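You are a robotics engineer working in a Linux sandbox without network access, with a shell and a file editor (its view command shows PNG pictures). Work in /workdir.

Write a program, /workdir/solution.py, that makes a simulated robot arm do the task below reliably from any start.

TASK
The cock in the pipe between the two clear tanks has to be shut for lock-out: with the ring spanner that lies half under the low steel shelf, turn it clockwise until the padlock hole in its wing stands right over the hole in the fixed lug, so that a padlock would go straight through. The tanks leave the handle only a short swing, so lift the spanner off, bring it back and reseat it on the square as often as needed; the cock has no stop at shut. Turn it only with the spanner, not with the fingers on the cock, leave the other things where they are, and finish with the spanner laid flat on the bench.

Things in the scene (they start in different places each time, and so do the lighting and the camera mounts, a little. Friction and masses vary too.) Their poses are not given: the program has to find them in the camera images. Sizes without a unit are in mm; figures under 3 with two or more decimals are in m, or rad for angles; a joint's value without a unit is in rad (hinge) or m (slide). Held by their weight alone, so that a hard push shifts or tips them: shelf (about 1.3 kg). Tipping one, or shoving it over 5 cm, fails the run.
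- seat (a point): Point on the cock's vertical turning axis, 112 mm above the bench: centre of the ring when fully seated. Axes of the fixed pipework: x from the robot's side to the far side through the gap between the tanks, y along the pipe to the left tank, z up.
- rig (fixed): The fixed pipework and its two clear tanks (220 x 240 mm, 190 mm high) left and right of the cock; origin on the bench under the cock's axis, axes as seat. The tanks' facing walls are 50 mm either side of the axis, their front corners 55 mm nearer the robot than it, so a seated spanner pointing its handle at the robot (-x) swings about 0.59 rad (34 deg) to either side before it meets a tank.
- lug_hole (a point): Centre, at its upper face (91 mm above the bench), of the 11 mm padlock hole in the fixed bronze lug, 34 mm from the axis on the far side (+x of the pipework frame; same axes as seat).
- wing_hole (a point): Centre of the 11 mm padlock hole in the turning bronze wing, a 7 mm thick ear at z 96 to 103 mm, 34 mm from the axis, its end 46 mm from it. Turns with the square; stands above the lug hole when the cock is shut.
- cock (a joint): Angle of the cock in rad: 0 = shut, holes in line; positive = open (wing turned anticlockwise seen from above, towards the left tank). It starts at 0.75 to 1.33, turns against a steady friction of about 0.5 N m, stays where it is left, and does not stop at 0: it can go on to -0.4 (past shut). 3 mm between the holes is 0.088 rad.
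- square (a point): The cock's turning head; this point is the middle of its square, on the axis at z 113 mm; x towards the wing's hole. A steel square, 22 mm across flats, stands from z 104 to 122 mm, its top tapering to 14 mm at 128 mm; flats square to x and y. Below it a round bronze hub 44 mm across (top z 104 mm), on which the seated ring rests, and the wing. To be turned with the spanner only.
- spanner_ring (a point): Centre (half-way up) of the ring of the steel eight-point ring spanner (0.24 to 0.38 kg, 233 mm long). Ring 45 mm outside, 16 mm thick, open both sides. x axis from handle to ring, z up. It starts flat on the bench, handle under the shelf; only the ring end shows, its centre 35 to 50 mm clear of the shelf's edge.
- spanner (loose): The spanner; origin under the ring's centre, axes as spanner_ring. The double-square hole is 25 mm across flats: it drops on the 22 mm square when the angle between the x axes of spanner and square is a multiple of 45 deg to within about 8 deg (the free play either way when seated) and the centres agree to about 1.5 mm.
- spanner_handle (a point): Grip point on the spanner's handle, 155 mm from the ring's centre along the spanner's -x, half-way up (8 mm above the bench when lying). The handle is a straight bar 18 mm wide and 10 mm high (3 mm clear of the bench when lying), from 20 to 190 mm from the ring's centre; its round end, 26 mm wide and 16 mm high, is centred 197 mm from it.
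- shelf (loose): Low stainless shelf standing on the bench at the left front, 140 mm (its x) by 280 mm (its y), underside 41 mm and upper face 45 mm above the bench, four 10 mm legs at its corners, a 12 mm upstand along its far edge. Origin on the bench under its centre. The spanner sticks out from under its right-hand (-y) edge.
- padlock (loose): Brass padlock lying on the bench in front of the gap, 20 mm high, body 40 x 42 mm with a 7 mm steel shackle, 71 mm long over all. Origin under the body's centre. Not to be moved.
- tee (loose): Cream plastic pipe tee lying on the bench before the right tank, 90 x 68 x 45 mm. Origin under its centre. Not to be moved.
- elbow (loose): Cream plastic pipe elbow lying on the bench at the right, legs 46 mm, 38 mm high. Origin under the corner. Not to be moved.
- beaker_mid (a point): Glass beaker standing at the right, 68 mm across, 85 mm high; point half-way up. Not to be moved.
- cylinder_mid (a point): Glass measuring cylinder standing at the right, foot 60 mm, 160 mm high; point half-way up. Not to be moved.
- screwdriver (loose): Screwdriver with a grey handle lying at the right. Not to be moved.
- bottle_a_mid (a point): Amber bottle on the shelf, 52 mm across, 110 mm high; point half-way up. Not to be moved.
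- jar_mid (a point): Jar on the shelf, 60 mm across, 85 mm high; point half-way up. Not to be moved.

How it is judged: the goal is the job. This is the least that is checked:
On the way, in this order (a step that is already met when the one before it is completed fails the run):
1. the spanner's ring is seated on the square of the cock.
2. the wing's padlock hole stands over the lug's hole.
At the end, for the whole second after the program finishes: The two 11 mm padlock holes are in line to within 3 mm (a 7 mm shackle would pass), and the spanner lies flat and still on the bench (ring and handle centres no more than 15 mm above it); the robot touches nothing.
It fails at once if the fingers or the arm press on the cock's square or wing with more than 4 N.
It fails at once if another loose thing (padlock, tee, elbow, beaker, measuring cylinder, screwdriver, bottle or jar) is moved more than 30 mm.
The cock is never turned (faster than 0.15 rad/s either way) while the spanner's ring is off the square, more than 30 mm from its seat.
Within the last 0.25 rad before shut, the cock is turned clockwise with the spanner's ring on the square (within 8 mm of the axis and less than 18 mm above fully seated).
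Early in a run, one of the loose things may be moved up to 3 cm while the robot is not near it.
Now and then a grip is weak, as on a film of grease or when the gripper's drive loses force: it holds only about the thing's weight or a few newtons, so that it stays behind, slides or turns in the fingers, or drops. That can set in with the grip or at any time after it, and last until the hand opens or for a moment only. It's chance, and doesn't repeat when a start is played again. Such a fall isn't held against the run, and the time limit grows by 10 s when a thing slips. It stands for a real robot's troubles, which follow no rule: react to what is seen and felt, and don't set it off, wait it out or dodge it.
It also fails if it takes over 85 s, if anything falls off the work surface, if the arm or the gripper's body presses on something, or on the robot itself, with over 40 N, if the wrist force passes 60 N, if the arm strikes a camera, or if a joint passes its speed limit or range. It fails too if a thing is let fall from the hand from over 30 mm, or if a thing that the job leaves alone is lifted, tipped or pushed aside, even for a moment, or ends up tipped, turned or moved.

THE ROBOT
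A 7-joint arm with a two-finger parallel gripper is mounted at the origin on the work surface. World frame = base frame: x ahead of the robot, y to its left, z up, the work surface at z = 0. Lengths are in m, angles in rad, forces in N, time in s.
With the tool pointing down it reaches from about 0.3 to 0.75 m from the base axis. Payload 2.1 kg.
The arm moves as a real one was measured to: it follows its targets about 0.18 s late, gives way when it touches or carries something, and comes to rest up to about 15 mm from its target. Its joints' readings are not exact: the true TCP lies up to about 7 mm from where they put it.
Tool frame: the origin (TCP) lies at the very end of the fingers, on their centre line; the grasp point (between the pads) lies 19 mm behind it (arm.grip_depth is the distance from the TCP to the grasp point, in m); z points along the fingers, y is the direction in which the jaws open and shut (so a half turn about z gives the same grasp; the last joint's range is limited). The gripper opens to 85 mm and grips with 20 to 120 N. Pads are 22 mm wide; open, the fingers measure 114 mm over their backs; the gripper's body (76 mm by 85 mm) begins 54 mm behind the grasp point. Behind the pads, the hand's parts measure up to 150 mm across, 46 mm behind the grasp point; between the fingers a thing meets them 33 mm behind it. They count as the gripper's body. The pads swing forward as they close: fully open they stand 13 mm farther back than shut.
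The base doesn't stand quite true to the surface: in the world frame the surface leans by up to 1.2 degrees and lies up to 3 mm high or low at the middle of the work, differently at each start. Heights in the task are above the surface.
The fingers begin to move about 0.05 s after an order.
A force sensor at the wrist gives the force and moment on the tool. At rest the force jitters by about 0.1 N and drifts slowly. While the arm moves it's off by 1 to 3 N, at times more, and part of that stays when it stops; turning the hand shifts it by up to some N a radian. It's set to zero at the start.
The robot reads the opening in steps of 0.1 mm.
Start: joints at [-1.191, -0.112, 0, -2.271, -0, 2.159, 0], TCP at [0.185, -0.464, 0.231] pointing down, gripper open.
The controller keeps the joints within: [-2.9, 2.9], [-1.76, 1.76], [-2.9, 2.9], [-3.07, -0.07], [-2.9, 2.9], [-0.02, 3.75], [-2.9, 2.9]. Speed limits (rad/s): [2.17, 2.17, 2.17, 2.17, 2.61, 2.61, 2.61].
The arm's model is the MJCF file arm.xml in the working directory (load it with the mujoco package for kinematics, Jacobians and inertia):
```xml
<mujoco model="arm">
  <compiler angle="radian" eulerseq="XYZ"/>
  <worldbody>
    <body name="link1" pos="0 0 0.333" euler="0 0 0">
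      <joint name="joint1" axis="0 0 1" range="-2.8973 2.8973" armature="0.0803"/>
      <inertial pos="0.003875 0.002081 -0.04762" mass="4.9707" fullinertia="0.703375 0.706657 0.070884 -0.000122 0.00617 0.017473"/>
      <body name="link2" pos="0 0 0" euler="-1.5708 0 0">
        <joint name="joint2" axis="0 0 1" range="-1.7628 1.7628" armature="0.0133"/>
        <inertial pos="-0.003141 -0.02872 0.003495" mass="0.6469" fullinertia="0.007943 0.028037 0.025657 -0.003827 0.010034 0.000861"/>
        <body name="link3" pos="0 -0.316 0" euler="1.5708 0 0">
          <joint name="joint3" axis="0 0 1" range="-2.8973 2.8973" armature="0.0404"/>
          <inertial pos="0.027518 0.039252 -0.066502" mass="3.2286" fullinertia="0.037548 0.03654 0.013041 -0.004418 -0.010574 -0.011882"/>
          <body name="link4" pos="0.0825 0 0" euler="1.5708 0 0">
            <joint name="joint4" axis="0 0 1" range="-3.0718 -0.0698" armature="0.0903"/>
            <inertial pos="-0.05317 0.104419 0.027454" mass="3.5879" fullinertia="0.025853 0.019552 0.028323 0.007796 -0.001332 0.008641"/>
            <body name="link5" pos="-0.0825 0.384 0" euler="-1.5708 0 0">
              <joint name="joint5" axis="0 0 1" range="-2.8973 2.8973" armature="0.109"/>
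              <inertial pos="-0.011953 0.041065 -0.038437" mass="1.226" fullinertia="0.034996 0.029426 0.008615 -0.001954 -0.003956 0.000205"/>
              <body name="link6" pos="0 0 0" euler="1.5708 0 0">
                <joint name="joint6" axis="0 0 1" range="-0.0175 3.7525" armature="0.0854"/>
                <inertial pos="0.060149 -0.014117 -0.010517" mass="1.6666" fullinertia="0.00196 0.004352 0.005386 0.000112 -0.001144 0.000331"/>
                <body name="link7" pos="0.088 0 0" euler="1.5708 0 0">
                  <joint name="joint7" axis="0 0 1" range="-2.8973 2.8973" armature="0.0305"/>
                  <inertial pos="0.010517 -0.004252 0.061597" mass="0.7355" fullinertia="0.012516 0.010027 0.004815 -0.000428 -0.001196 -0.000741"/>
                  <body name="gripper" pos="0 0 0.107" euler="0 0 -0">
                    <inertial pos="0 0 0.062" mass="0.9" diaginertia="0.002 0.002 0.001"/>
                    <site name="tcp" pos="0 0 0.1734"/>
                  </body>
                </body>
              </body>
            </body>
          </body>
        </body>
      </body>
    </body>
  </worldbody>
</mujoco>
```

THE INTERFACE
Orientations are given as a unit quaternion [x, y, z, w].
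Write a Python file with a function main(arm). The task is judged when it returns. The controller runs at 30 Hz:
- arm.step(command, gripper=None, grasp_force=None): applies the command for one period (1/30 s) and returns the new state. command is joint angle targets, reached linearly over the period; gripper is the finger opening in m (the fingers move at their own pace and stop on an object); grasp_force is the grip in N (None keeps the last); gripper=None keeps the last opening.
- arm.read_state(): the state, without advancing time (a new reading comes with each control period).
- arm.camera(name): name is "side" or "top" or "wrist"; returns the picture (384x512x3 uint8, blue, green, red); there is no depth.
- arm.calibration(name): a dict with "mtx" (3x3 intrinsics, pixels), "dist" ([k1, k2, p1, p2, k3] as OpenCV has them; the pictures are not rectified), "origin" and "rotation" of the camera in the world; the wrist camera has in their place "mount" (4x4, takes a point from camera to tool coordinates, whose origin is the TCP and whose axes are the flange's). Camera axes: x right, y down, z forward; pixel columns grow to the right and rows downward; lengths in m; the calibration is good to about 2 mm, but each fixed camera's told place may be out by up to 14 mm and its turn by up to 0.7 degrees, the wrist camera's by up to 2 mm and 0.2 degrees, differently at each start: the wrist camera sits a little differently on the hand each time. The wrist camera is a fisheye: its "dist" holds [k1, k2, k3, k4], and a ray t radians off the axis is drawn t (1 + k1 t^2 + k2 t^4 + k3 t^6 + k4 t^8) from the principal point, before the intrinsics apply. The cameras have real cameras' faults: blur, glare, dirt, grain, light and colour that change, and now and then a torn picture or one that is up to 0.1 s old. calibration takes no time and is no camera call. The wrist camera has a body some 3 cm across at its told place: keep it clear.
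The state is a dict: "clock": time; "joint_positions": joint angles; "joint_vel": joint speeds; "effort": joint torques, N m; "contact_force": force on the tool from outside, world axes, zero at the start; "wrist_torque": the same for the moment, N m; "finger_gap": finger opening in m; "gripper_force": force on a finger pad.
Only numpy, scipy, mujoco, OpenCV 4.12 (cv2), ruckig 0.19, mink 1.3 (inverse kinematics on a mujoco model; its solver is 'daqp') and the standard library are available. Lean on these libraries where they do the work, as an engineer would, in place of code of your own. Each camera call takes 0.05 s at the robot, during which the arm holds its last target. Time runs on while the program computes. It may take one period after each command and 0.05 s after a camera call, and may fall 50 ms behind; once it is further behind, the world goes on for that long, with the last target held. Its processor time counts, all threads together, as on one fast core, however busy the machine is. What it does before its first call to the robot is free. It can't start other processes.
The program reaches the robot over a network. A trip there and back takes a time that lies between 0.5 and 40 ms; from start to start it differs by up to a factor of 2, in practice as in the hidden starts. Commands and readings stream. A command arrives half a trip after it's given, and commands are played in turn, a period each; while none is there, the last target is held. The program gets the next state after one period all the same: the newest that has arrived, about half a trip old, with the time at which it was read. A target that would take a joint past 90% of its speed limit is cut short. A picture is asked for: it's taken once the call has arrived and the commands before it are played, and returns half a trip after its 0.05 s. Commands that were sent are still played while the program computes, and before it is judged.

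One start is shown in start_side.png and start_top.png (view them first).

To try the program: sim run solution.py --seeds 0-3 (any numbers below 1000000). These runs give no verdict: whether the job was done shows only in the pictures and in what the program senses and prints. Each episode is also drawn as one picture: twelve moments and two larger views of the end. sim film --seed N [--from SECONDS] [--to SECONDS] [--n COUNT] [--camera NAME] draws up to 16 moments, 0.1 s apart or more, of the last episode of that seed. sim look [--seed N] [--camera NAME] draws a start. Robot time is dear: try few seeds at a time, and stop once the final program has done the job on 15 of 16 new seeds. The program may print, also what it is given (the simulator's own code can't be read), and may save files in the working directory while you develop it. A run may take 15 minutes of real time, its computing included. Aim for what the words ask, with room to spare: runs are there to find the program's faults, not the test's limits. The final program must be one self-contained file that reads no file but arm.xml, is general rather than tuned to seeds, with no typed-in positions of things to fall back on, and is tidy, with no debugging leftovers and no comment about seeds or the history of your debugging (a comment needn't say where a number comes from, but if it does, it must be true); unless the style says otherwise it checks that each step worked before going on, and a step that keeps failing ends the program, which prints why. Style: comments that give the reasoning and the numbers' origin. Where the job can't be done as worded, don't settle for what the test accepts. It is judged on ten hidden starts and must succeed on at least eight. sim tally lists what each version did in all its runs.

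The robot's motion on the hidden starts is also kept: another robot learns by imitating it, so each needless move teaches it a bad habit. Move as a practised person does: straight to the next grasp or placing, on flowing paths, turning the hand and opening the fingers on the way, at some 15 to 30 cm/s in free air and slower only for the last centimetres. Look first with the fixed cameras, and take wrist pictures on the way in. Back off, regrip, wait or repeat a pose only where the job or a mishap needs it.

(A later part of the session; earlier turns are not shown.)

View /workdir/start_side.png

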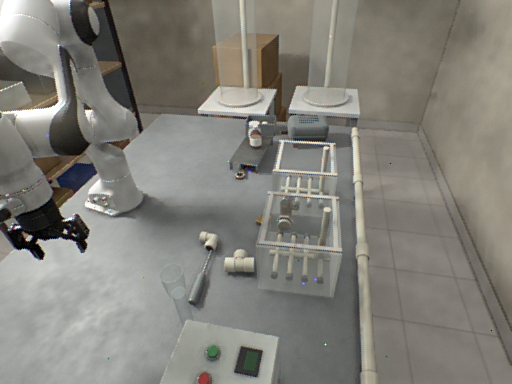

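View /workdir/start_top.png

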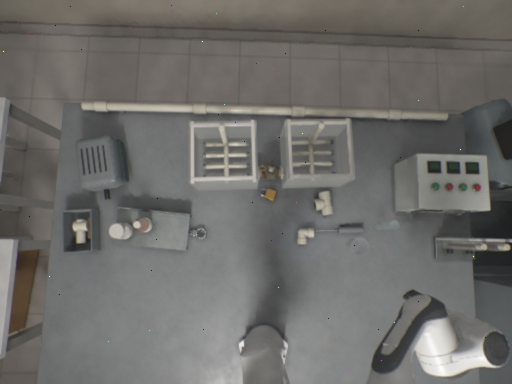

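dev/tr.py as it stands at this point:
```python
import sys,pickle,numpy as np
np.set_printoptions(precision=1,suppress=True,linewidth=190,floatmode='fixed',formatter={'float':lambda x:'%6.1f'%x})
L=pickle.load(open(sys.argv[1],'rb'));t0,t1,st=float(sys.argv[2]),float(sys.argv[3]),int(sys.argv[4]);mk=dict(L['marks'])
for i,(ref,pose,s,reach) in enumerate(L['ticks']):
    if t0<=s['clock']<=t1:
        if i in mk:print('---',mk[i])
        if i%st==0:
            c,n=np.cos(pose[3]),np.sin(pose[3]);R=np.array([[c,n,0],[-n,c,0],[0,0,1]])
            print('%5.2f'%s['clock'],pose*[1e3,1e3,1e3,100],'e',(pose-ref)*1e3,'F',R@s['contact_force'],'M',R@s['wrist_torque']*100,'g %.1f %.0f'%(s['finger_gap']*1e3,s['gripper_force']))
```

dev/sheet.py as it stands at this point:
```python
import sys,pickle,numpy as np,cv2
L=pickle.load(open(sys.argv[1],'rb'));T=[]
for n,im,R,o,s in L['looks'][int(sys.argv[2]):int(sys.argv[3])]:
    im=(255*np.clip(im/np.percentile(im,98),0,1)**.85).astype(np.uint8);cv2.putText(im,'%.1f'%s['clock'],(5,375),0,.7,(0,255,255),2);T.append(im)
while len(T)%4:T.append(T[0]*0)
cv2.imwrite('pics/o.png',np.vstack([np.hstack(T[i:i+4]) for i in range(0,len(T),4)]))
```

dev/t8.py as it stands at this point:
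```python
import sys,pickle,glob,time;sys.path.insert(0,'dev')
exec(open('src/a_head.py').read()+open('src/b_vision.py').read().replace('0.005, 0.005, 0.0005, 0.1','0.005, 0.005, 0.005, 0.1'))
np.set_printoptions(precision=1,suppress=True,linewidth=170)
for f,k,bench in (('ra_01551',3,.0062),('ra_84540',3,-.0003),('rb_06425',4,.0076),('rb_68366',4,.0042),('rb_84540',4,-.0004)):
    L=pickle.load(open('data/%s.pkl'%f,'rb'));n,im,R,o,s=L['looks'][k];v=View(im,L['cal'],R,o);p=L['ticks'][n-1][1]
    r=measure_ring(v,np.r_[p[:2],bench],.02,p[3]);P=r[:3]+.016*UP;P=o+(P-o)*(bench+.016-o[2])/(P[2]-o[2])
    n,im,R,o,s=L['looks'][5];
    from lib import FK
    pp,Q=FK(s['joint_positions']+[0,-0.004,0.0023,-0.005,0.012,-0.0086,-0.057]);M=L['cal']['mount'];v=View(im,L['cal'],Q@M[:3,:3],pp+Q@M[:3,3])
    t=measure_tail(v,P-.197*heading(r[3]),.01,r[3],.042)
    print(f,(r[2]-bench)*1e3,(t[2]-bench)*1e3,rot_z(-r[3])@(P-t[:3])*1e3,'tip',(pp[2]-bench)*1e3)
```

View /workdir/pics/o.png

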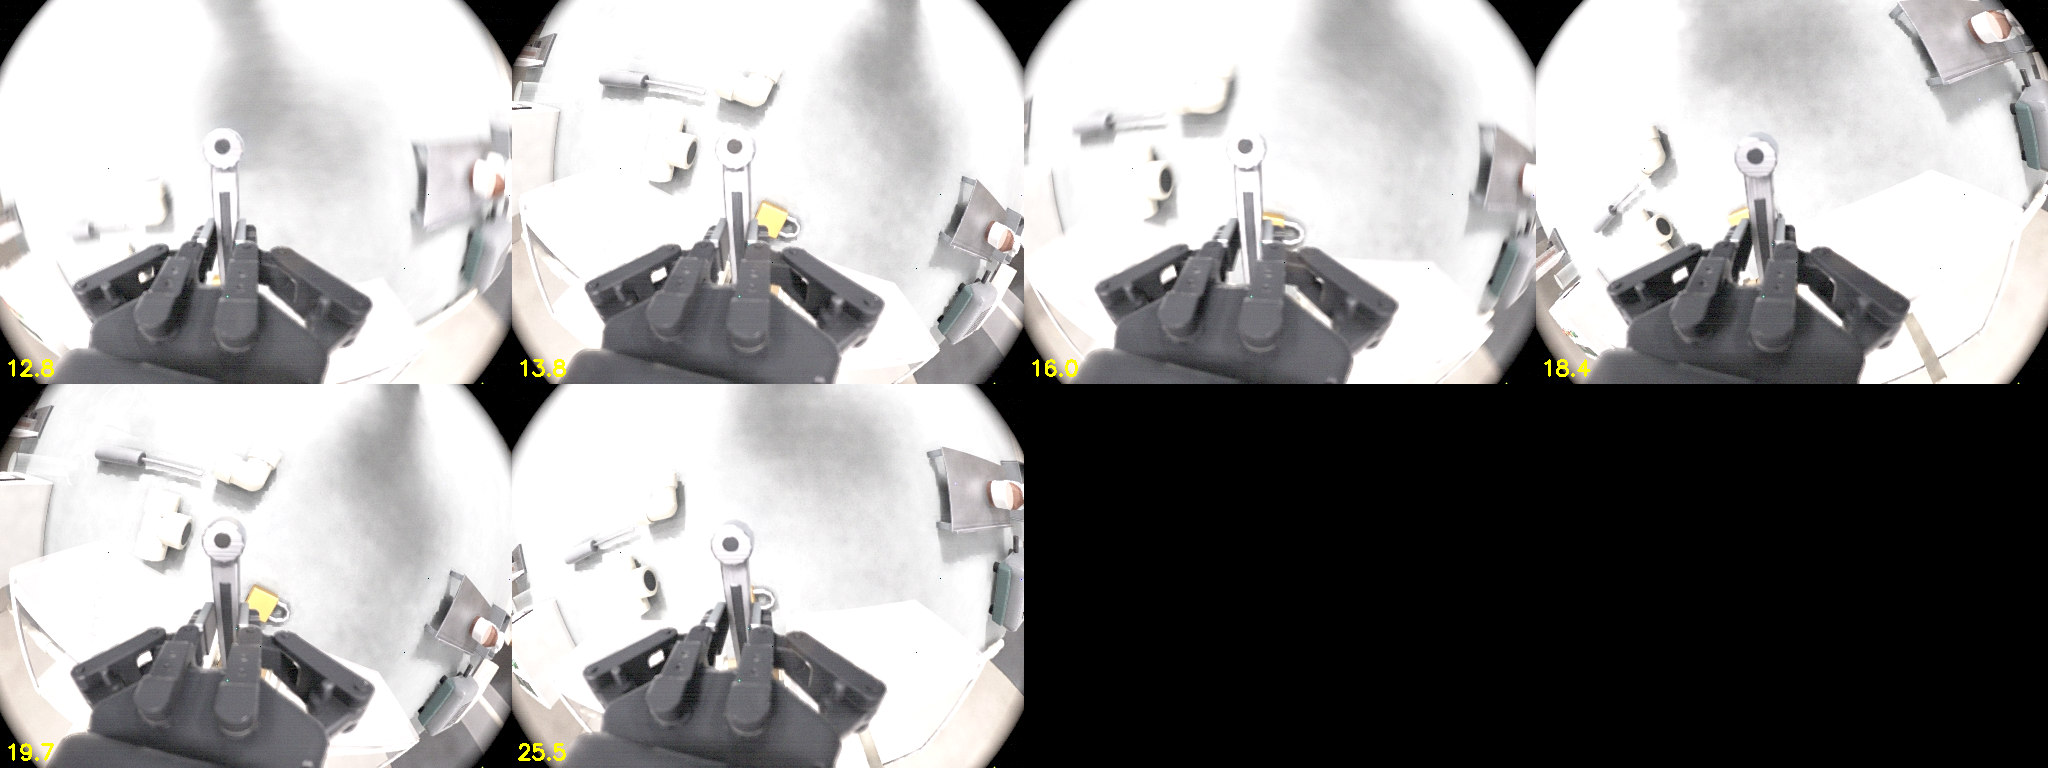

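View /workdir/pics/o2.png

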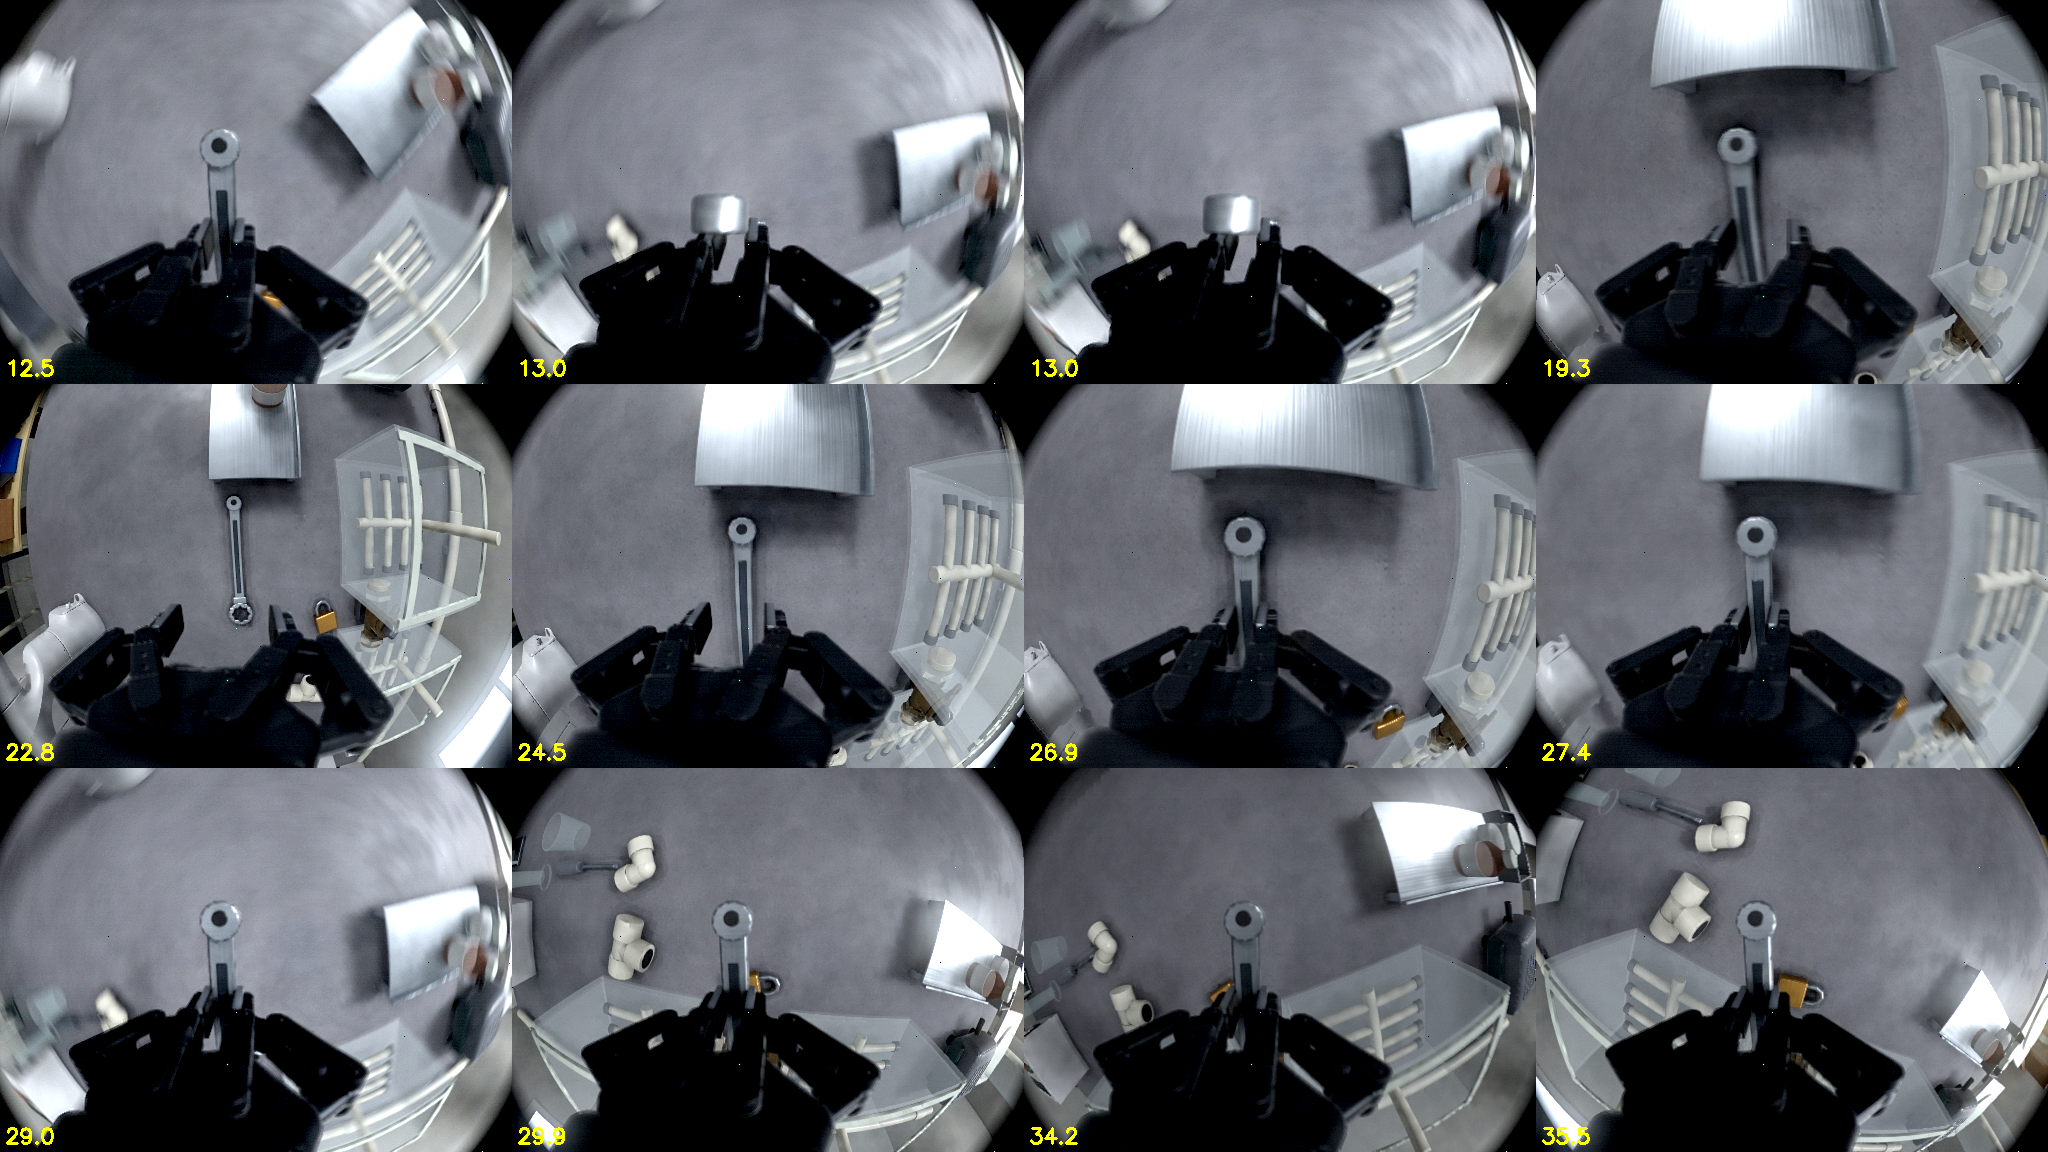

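```bash
cd /workdir; python dev/tr.py data/rd_34347.pkl 17.3 20.8 3|cut -c1-150; cat > dev/tails.py <<'E'
import sys,pickle,glob;sys.path.insert(0,'dev')
exec(open('src/a_head.py').read()+open('src/b_vision.py').read())
np.set_printoptions(precision=1,suppress=True,linewidth=170)
for f in sorted(sum([glob.glob(a) for a in sys.argv[1:]],[])):
    L=pickle.load(open(f,'rb'));print(f)
    for n,im,R,o,s in L['looks']:
        if o[0]<0:
            t=measure_tail(View(im,L['cal'],R,o),np.array([-.058,0,.015]),.014,0,.042);print('  %.1f'%s['clock'],t if t is None else t*1e3,'%.1f'%(s['finger_gap']*1e3),end='')
    print()
E
python dev/tails.py 'data/r[cd]_*'; python dev/sheet.py data/rd_68366.pkl 4 12
```

View /workdir/pics/o.png

```text
17.38 [ 423.4  138.9  136.5 -160.0] e [   1.0   -6.6    7.6    3.1] F [   1.0   -1.9   -1.7] M [   2.4   10.7   -2.5] g 17.9 2
17.48 [ 423.1  149.5  126.6 -160.0] e [   0.5   -3.8    4.6    3.3] F [  -0.0   -1.4   -1.7] M [   1.5   19.2   -2.0] g 17.9 1
17.57 [ 423.3  156.8  119.4 -160.0] e [   0.6   -2.1    5.0    3.4] F [  -0.1   -1.9   -1.2] M [   1.6   18.4   -1.8] g 17.9 1
17.68 [ 423.9  161.8  111.9 -160.0] e [   0.9   -3.5    8.6    3.1] F [   0.8   -1.8   -0.4] M [   3.5    9.2   -1.6] g 17.9 1
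17.77 [ 424.1  167.9  100.8 -160.1] e [   0.9   -4.8   10.5    2.8] F [   1.0   -2.0   -0.8] M [   2.6    5.8   -1.9] g 17.9 1
17.88 [ 424.2  175.3   87.4 -160.1] e [   0.8   -4.3    9.1    2.8] F [   0.6   -1.3   -1.1] M [   3.0    9.6   -2.6] g 17.9 1
17.98 [ 424.1  182.2   74.9 -160.0] e [   0.5   -2.1    5.2    3.1] F [   0.3   -1.7   -2.2] M [   2.9    7.0   -1.8] g 17.9 1
18.07 [ 424.0  186.2   66.4 -160.0] e [   0.3   -0.7    3.8    3.1] F [  -0.3   -1.4   -1.4] M [   1.6   14.4   -1.7] g 17.9 1
18.18 [ 424.4  188.3   59.9 -160.0] e [   0.7   -1.1    7.2    3.0] F [   0.6   -1.5   -0.6] M [   3.8   10.5   -2.3] g 17.9 1
18.27 [ 424.8  190.6   50.6 -160.1] e [   0.9   -1.7    9.5    2.8] F [   0.4   -1.2   -0.7] M [   4.1    8.1   -1.9] g 17.9 1
18.38 [ 424.7  193.4   39.0 -160.1] e [   0.8   -1.3    7.5    2.8] F [   0.7   -1.3   -1.5] M [   3.4   10.9   -2.9] g 17.9 1
18.48 [ 424.3  195.5   29.3 -160.0] e [   0.3   -0.2    2.8    3.3] F [   0.5   -2.0   -1.8] M [  -2.8    9.8   -2.4] g 17.9 1
18.57 [ 425.0  196.4   25.9 -159.9] e [   1.0    0.5    2.5    4.1] F [   0.8   -1.4   -0.3] M [   6.5    3.0   -2.4] g 17.9 0
18.68 [ 425.5  196.6   25.1 -159.9] e [   1.6    0.8    4.5    4.1] F [   1.0   -1.5    0.1] M [   2.9    3.7   -3.3] g 17.9 0
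18.77 [ 425.8  196.8   23.9 -159.9] e [   1.8    0.9    6.1    4.1] F [   0.6   -1.8    0.3] M [   2.0    6.2   -2.1] g 17.9 0
18.88 [ 425.8  196.8   21.8 -159.9] e [   1.8    0.9    6.8    4.2] F [   1.0   -1.7    0.4] M [   3.5    1.6   -2.5] g 17.9 0
18.98 [ 425.5  196.6   19.0 -159.9] e [   1.6    0.8    6.8    4.2] F [   0.6   -1.7    0.2] M [   3.2    5.7   -2.6] g 17.9 0
19.07 [ 425.6  196.7   16.7 -159.9] e [   1.6    0.8    7.3    4.1] F [   2.8   -4.7   12.1] M [ -89.6  -42.9   -0.9] g 17.9 6
--- let_go
19.18 [ 426.6  197.1   16.8 -159.9] e [   2.6    1.2    7.1    4.2] F [   0.8   -0.5    2.1] M [  33.1    4.9   -3.5] g 23.9 1
19.27 [ 425.9  196.8   15.8 -159.9] e [   1.9    0.9    3.7    4.1] F [   0.4   -0.6    0.9] M [  19.2   12.3   -1.7] g 38.5 0
--- return_to_handle
19.43 [ 425.2  196.5   15.4 -160.0] e [   1.9    0.3    2.3    2.0] F [   0.4   -0.3    3.5] M [  28.4   12.1   -2.3] g 40.0 2
19.53 [ 425.0  196.8   15.3 -159.9] e [   4.9   -1.2    2.3   -6.7] F [   2.3    0.4    4.7] M [  35.6  -29.5    1.3] g 40.0 2
19.63 [ 422.5  198.5   15.4 -159.3] e [   6.8   -1.8    2.3  -13.7] F [   2.0   -0.1    4.2] M [  34.5  -23.2    0.1] g 40.0 2
19.73 [ 418.5  201.0   15.4 -158.4] e [   4.9   -0.3    2.4  -10.2] F [   1.6   -0.7    4.4] M [  25.3  -17.1    0.5] g 40.0 2
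19.83 [ 416.6  202.3   15.4 -158.0] e [   3.0    0.9    1.7   -5.8] F [   1.5   -0.4    4.4] M [  26.1  -20.8    0.9] g 40.0 2
19.93 [ 415.8  202.0   15.7 -157.9] e [   2.3    0.6   -1.0   -5.8] F [   0.6   -1.4    0.1] M [   7.2    7.3   -2.2] g 40.0 0
20.03 [ 412.8  200.5   15.9 -157.9] e [  -0.8   -0.9   -3.1   -5.8] F [   0.9   -2.0    0.1] M [   0.2    2.3   -2.7] g 40.0 0
20.13 [ 411.9  200.1   16.3 -157.9] e [  -1.6   -1.3   -2.8   -5.8] F [   0.5   -1.3    0.3] M [   9.5    7.6   -1.6] g 40.0 0
20.23 [ 412.1  200.2   16.6 -157.9] e [  -1.4   -1.2   -2.5   -5.8] F [   0.4   -1.7   -0.2] M [   0.9    3.9   -2.1] g 40.0 0
--- take_handle
20.33 [ 412.7  200.5   17.6 -157.9] e [  -0.8   -0.9   -1.5   -5.8] F [   0.6   -1.5   -0.2] M [   5.3    5.7   -3.0] g 34.1 0
20.43 [ 413.2  200.7   18.3 -157.9] e [  -0.4   -0.7   -0.8   -5.7] F [   0.5   -1.5   -0.2] M [   4.4    5.6   -2.5] g 19.2 0
20.53 [ 413.2  200.7   18.3 -157.9] e [  -0.4   -0.7   -0.8   -5.3] F [   0.7   -1.5    0.0] M [   5.9    4.9   -2.3] g 4.1 0
20.63 [ 413.2  200.7   18.3 -157.9] e [  -0.4   -0.7   -0.8   -5.0] F [   0.7   -1.5   -0.1] M [   2.3    5.2   -2.5] g 0.0 0
20.73 [ 413.2  200.7   18.3 -157.9] e [  -0.4   -0.7   -0.8   -5.0] F [   0.8   -1.4    0.2] M [   4.1    5.8   -3.3] g 0.0 0
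--- lay_down_loose
--- search
data/rc_06425.pkl
  10.6 [-60.6   1.6  14.4   7.4] 13.9  11.1 [-59.6   1.1   8.   11. ] 10.9  11.1 [-59.8   1.2   7.7  10. ] 10.9  13.8 [-56.9   2.   17.5  -2. ] 14.4  14.3 [-56.7   1.9  17.5   1.6] 14.4  16.0 [-56.9   2.1  19.4  -4.3] 14.4  16.9 [-56.9   2.1  19.   -2.5] 14.4  21.7 [-57.    2.   18.6  -6.1] 14.4  22.9 [-56.9   2.1  18.8  -1.8] 14.4  27.1 [-57.1   2.3  20.   -5.3] 14.4  28.9 [-56.8   2.1  17.7  -8.2] 14.4
data/rc_34347.pkl
  10.5 [-61.2   0.1  17.3  -1.6] 13.9  11.0 [-61.   -0.2  16.3   2.8] 13.9  12.7 [-61.1  -0.5  15.4   4.6] 13.9  13.6 [-61.1  -0.5  15.2  -1.2] 13.9  17.9 [-61.1  -0.6  15.    5.4] 13.9  19.1 [-61.1  -0.5  15.   -7.2] 13.9  23.4 [-61.1  -0.4  15.2   2. ] 13.9  25.4 [-61.   -0.1  16.4   0.9] 13.9
data/rc_60797.pkl
  10.4 [-61.2   0.3  14.4   7.5] 13.9  10.9 [-61.    0.1  14.7  11.9] 13.9  12.4 [-61.1   0.2  15.8   8.6] 13.9  13.4 [-61.2   0.5  17.8   9.5] 13.9  17.5 [-61.1   0.3  15.8   7.1] 13.9  18.7 [-61.1   0.2  15.9  10.9] 13.9  23.0 [-61.2   0.5  17.1   8.4] 13.9  24.8 [-61.1   0.3  15.    4.8] 13.9
data/rc_82798.pkl
  10.6 [-61.    2.1  16.9  -7.1] 13.9  11.1 [-60.9   1.9  17.3  -4.7] 13.9  12.9 [-60.7   1.8  16.2  -2. ] 13.9  13.9 [-60.9   2.3  19.5  -1.2] 13.9  18.9 [-60.8   1.9  16.2  -2.3] 13.9  20.2 [-60.9   2.2  19.6   0.2] 13.9  24.3 [-60.8   1.9  16.5  -2.6] 13.9  26.2 [-60.9   2.1  17.1   1.8] 13.9
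data/rd_06425.pkl
  10.6 [-60.4   1.6  14.4   6.2] 13.9  11.1 [-60.2   1.4  14.3   9.7] 13.9  12.8 [-60.4   1.8  17.1   2.7] 13.9  13.8 [-60.3   1.8  16.4   4.3] 13.9  16.0 [-60.4   1.1  17.   12.2] 17.9  18.4 [-54.4  -0.5  14.2  42.2] 17.9  19.7 [-54.2   1.2  14.2  13.4] 17.9  25.5 [-51.8  -1.4  12.5  64.8] 17.9
data/rd_34347.pkl
  10.8 [-61.1   0.1  17.2  -1.2] 13.9  11.2 [-60.9  -0.2  16.3   2.2] 13.9  12.5 [-60.9  -0.6  14.8   5.6] 17.9  13.0 None 17.9  13.0 None 17.9  26.9 [-58.2   0.5  19.9  -4.7] 14.2  27.4 [-58.1   0.5  20.2  -3.6] 14.2  29.0 [-58.   -0.2  16.7  -1.2] 14.2  29.9 [-58.   -0.2  16.7  -5.5] 14.2  34.2 [-58.   -0.2  16.5  -1.1] 14.2  35.5 [-58.   -0.2  16.3 -13.2] 14.2  39.7 [-58.   -0.1  16.6  -3.6] 14.2  41.7 [-58.1   0.5  19.7  -5.1] 14.2
data/rd_68366.pkl
  10.6 [-60.5   1.4  13.6   1.2] 13.9  11.1 [-60.3   1.3  14.4   5.4] 13.9  12.7 [-60.6   1.7  18.    4. ] 13.9  12.8 [-60.6   1.6  17.6   3.6] 13.9  20.9 [-57.    1.7  16.7  -6.6] 14.4  21.4 [-56.9   1.7  16.8  -3.9] 14.4  23.1 [-57.3   2.1  20.5  -3.8] 14.4  24.0 [-56.9   1.6  16.7  -7.1] 14.4  28.8 [-57.2   2.   19.1  -4.6] 14.4  30.1 [-57.    1.6  16.7  -4. ] 14.4  32.3 [-57.1  -0.7  16.1  10.2] 23.9  32.8 [-57.8  -2.8  17.1  66.9] 14.4  34.5 [-57.8  -0.9  17.2  40.1] 14.4  36.3 [-57.7  -0.8  16.8  36.2] 14.4
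data/rd_82798.pkl
  14.1 [-62.    2.   16.5  -6.1] 13.9  14.6 [-61.9   1.9  16.7  -2.4] 13.9  16.4 [-61.8   1.8  16.1  -0.9] 13.9  17.4 [-61.9   2.1  18.2  -1.6] 13.9  22.4 [-61.8   1.9  15.9  -2.3] 13.9  23.7 [-61.8   2.1  17.8  -0.7] 13.9  27.8 [-61.9   1.9  16.1  -2.7] 13.9  29.8 [-61.9   2.   16.2   1.6] 13.9
data/rd_84540.pkl
  10.7 [-60.6   1.1  14.6   1.7] 13.9  11.2 [-60.5   1.   15.3   4.8] 13.9  12.6 [-60.6   1.   16.8   5. ] 18.6  12.7 [-60.6   1.2  17.2   2.1] 24.0  13.0 None 10.6  13.0 None 1.9  19.4 [-57.2   1.5  17.8  -4.1] 14.2  19.9 [-57.1   1.5  18.   -2.5] 14.2  20.3 [-57.1   1.6  18.2  -5.4] 14.2  21.3 [-57.1   1.4  17.9  -1.8] 14.2  25.6 [-57.1   1.5  18.5  -3.1] 14.2  26.8 [-57.    1.2  17.1  -0.1] 14.2  31.0 [-57.1   1.5  18.1  -3.2] 14.2  32.9 [-57.    1.4  16.9  -4.8] 14.2
```

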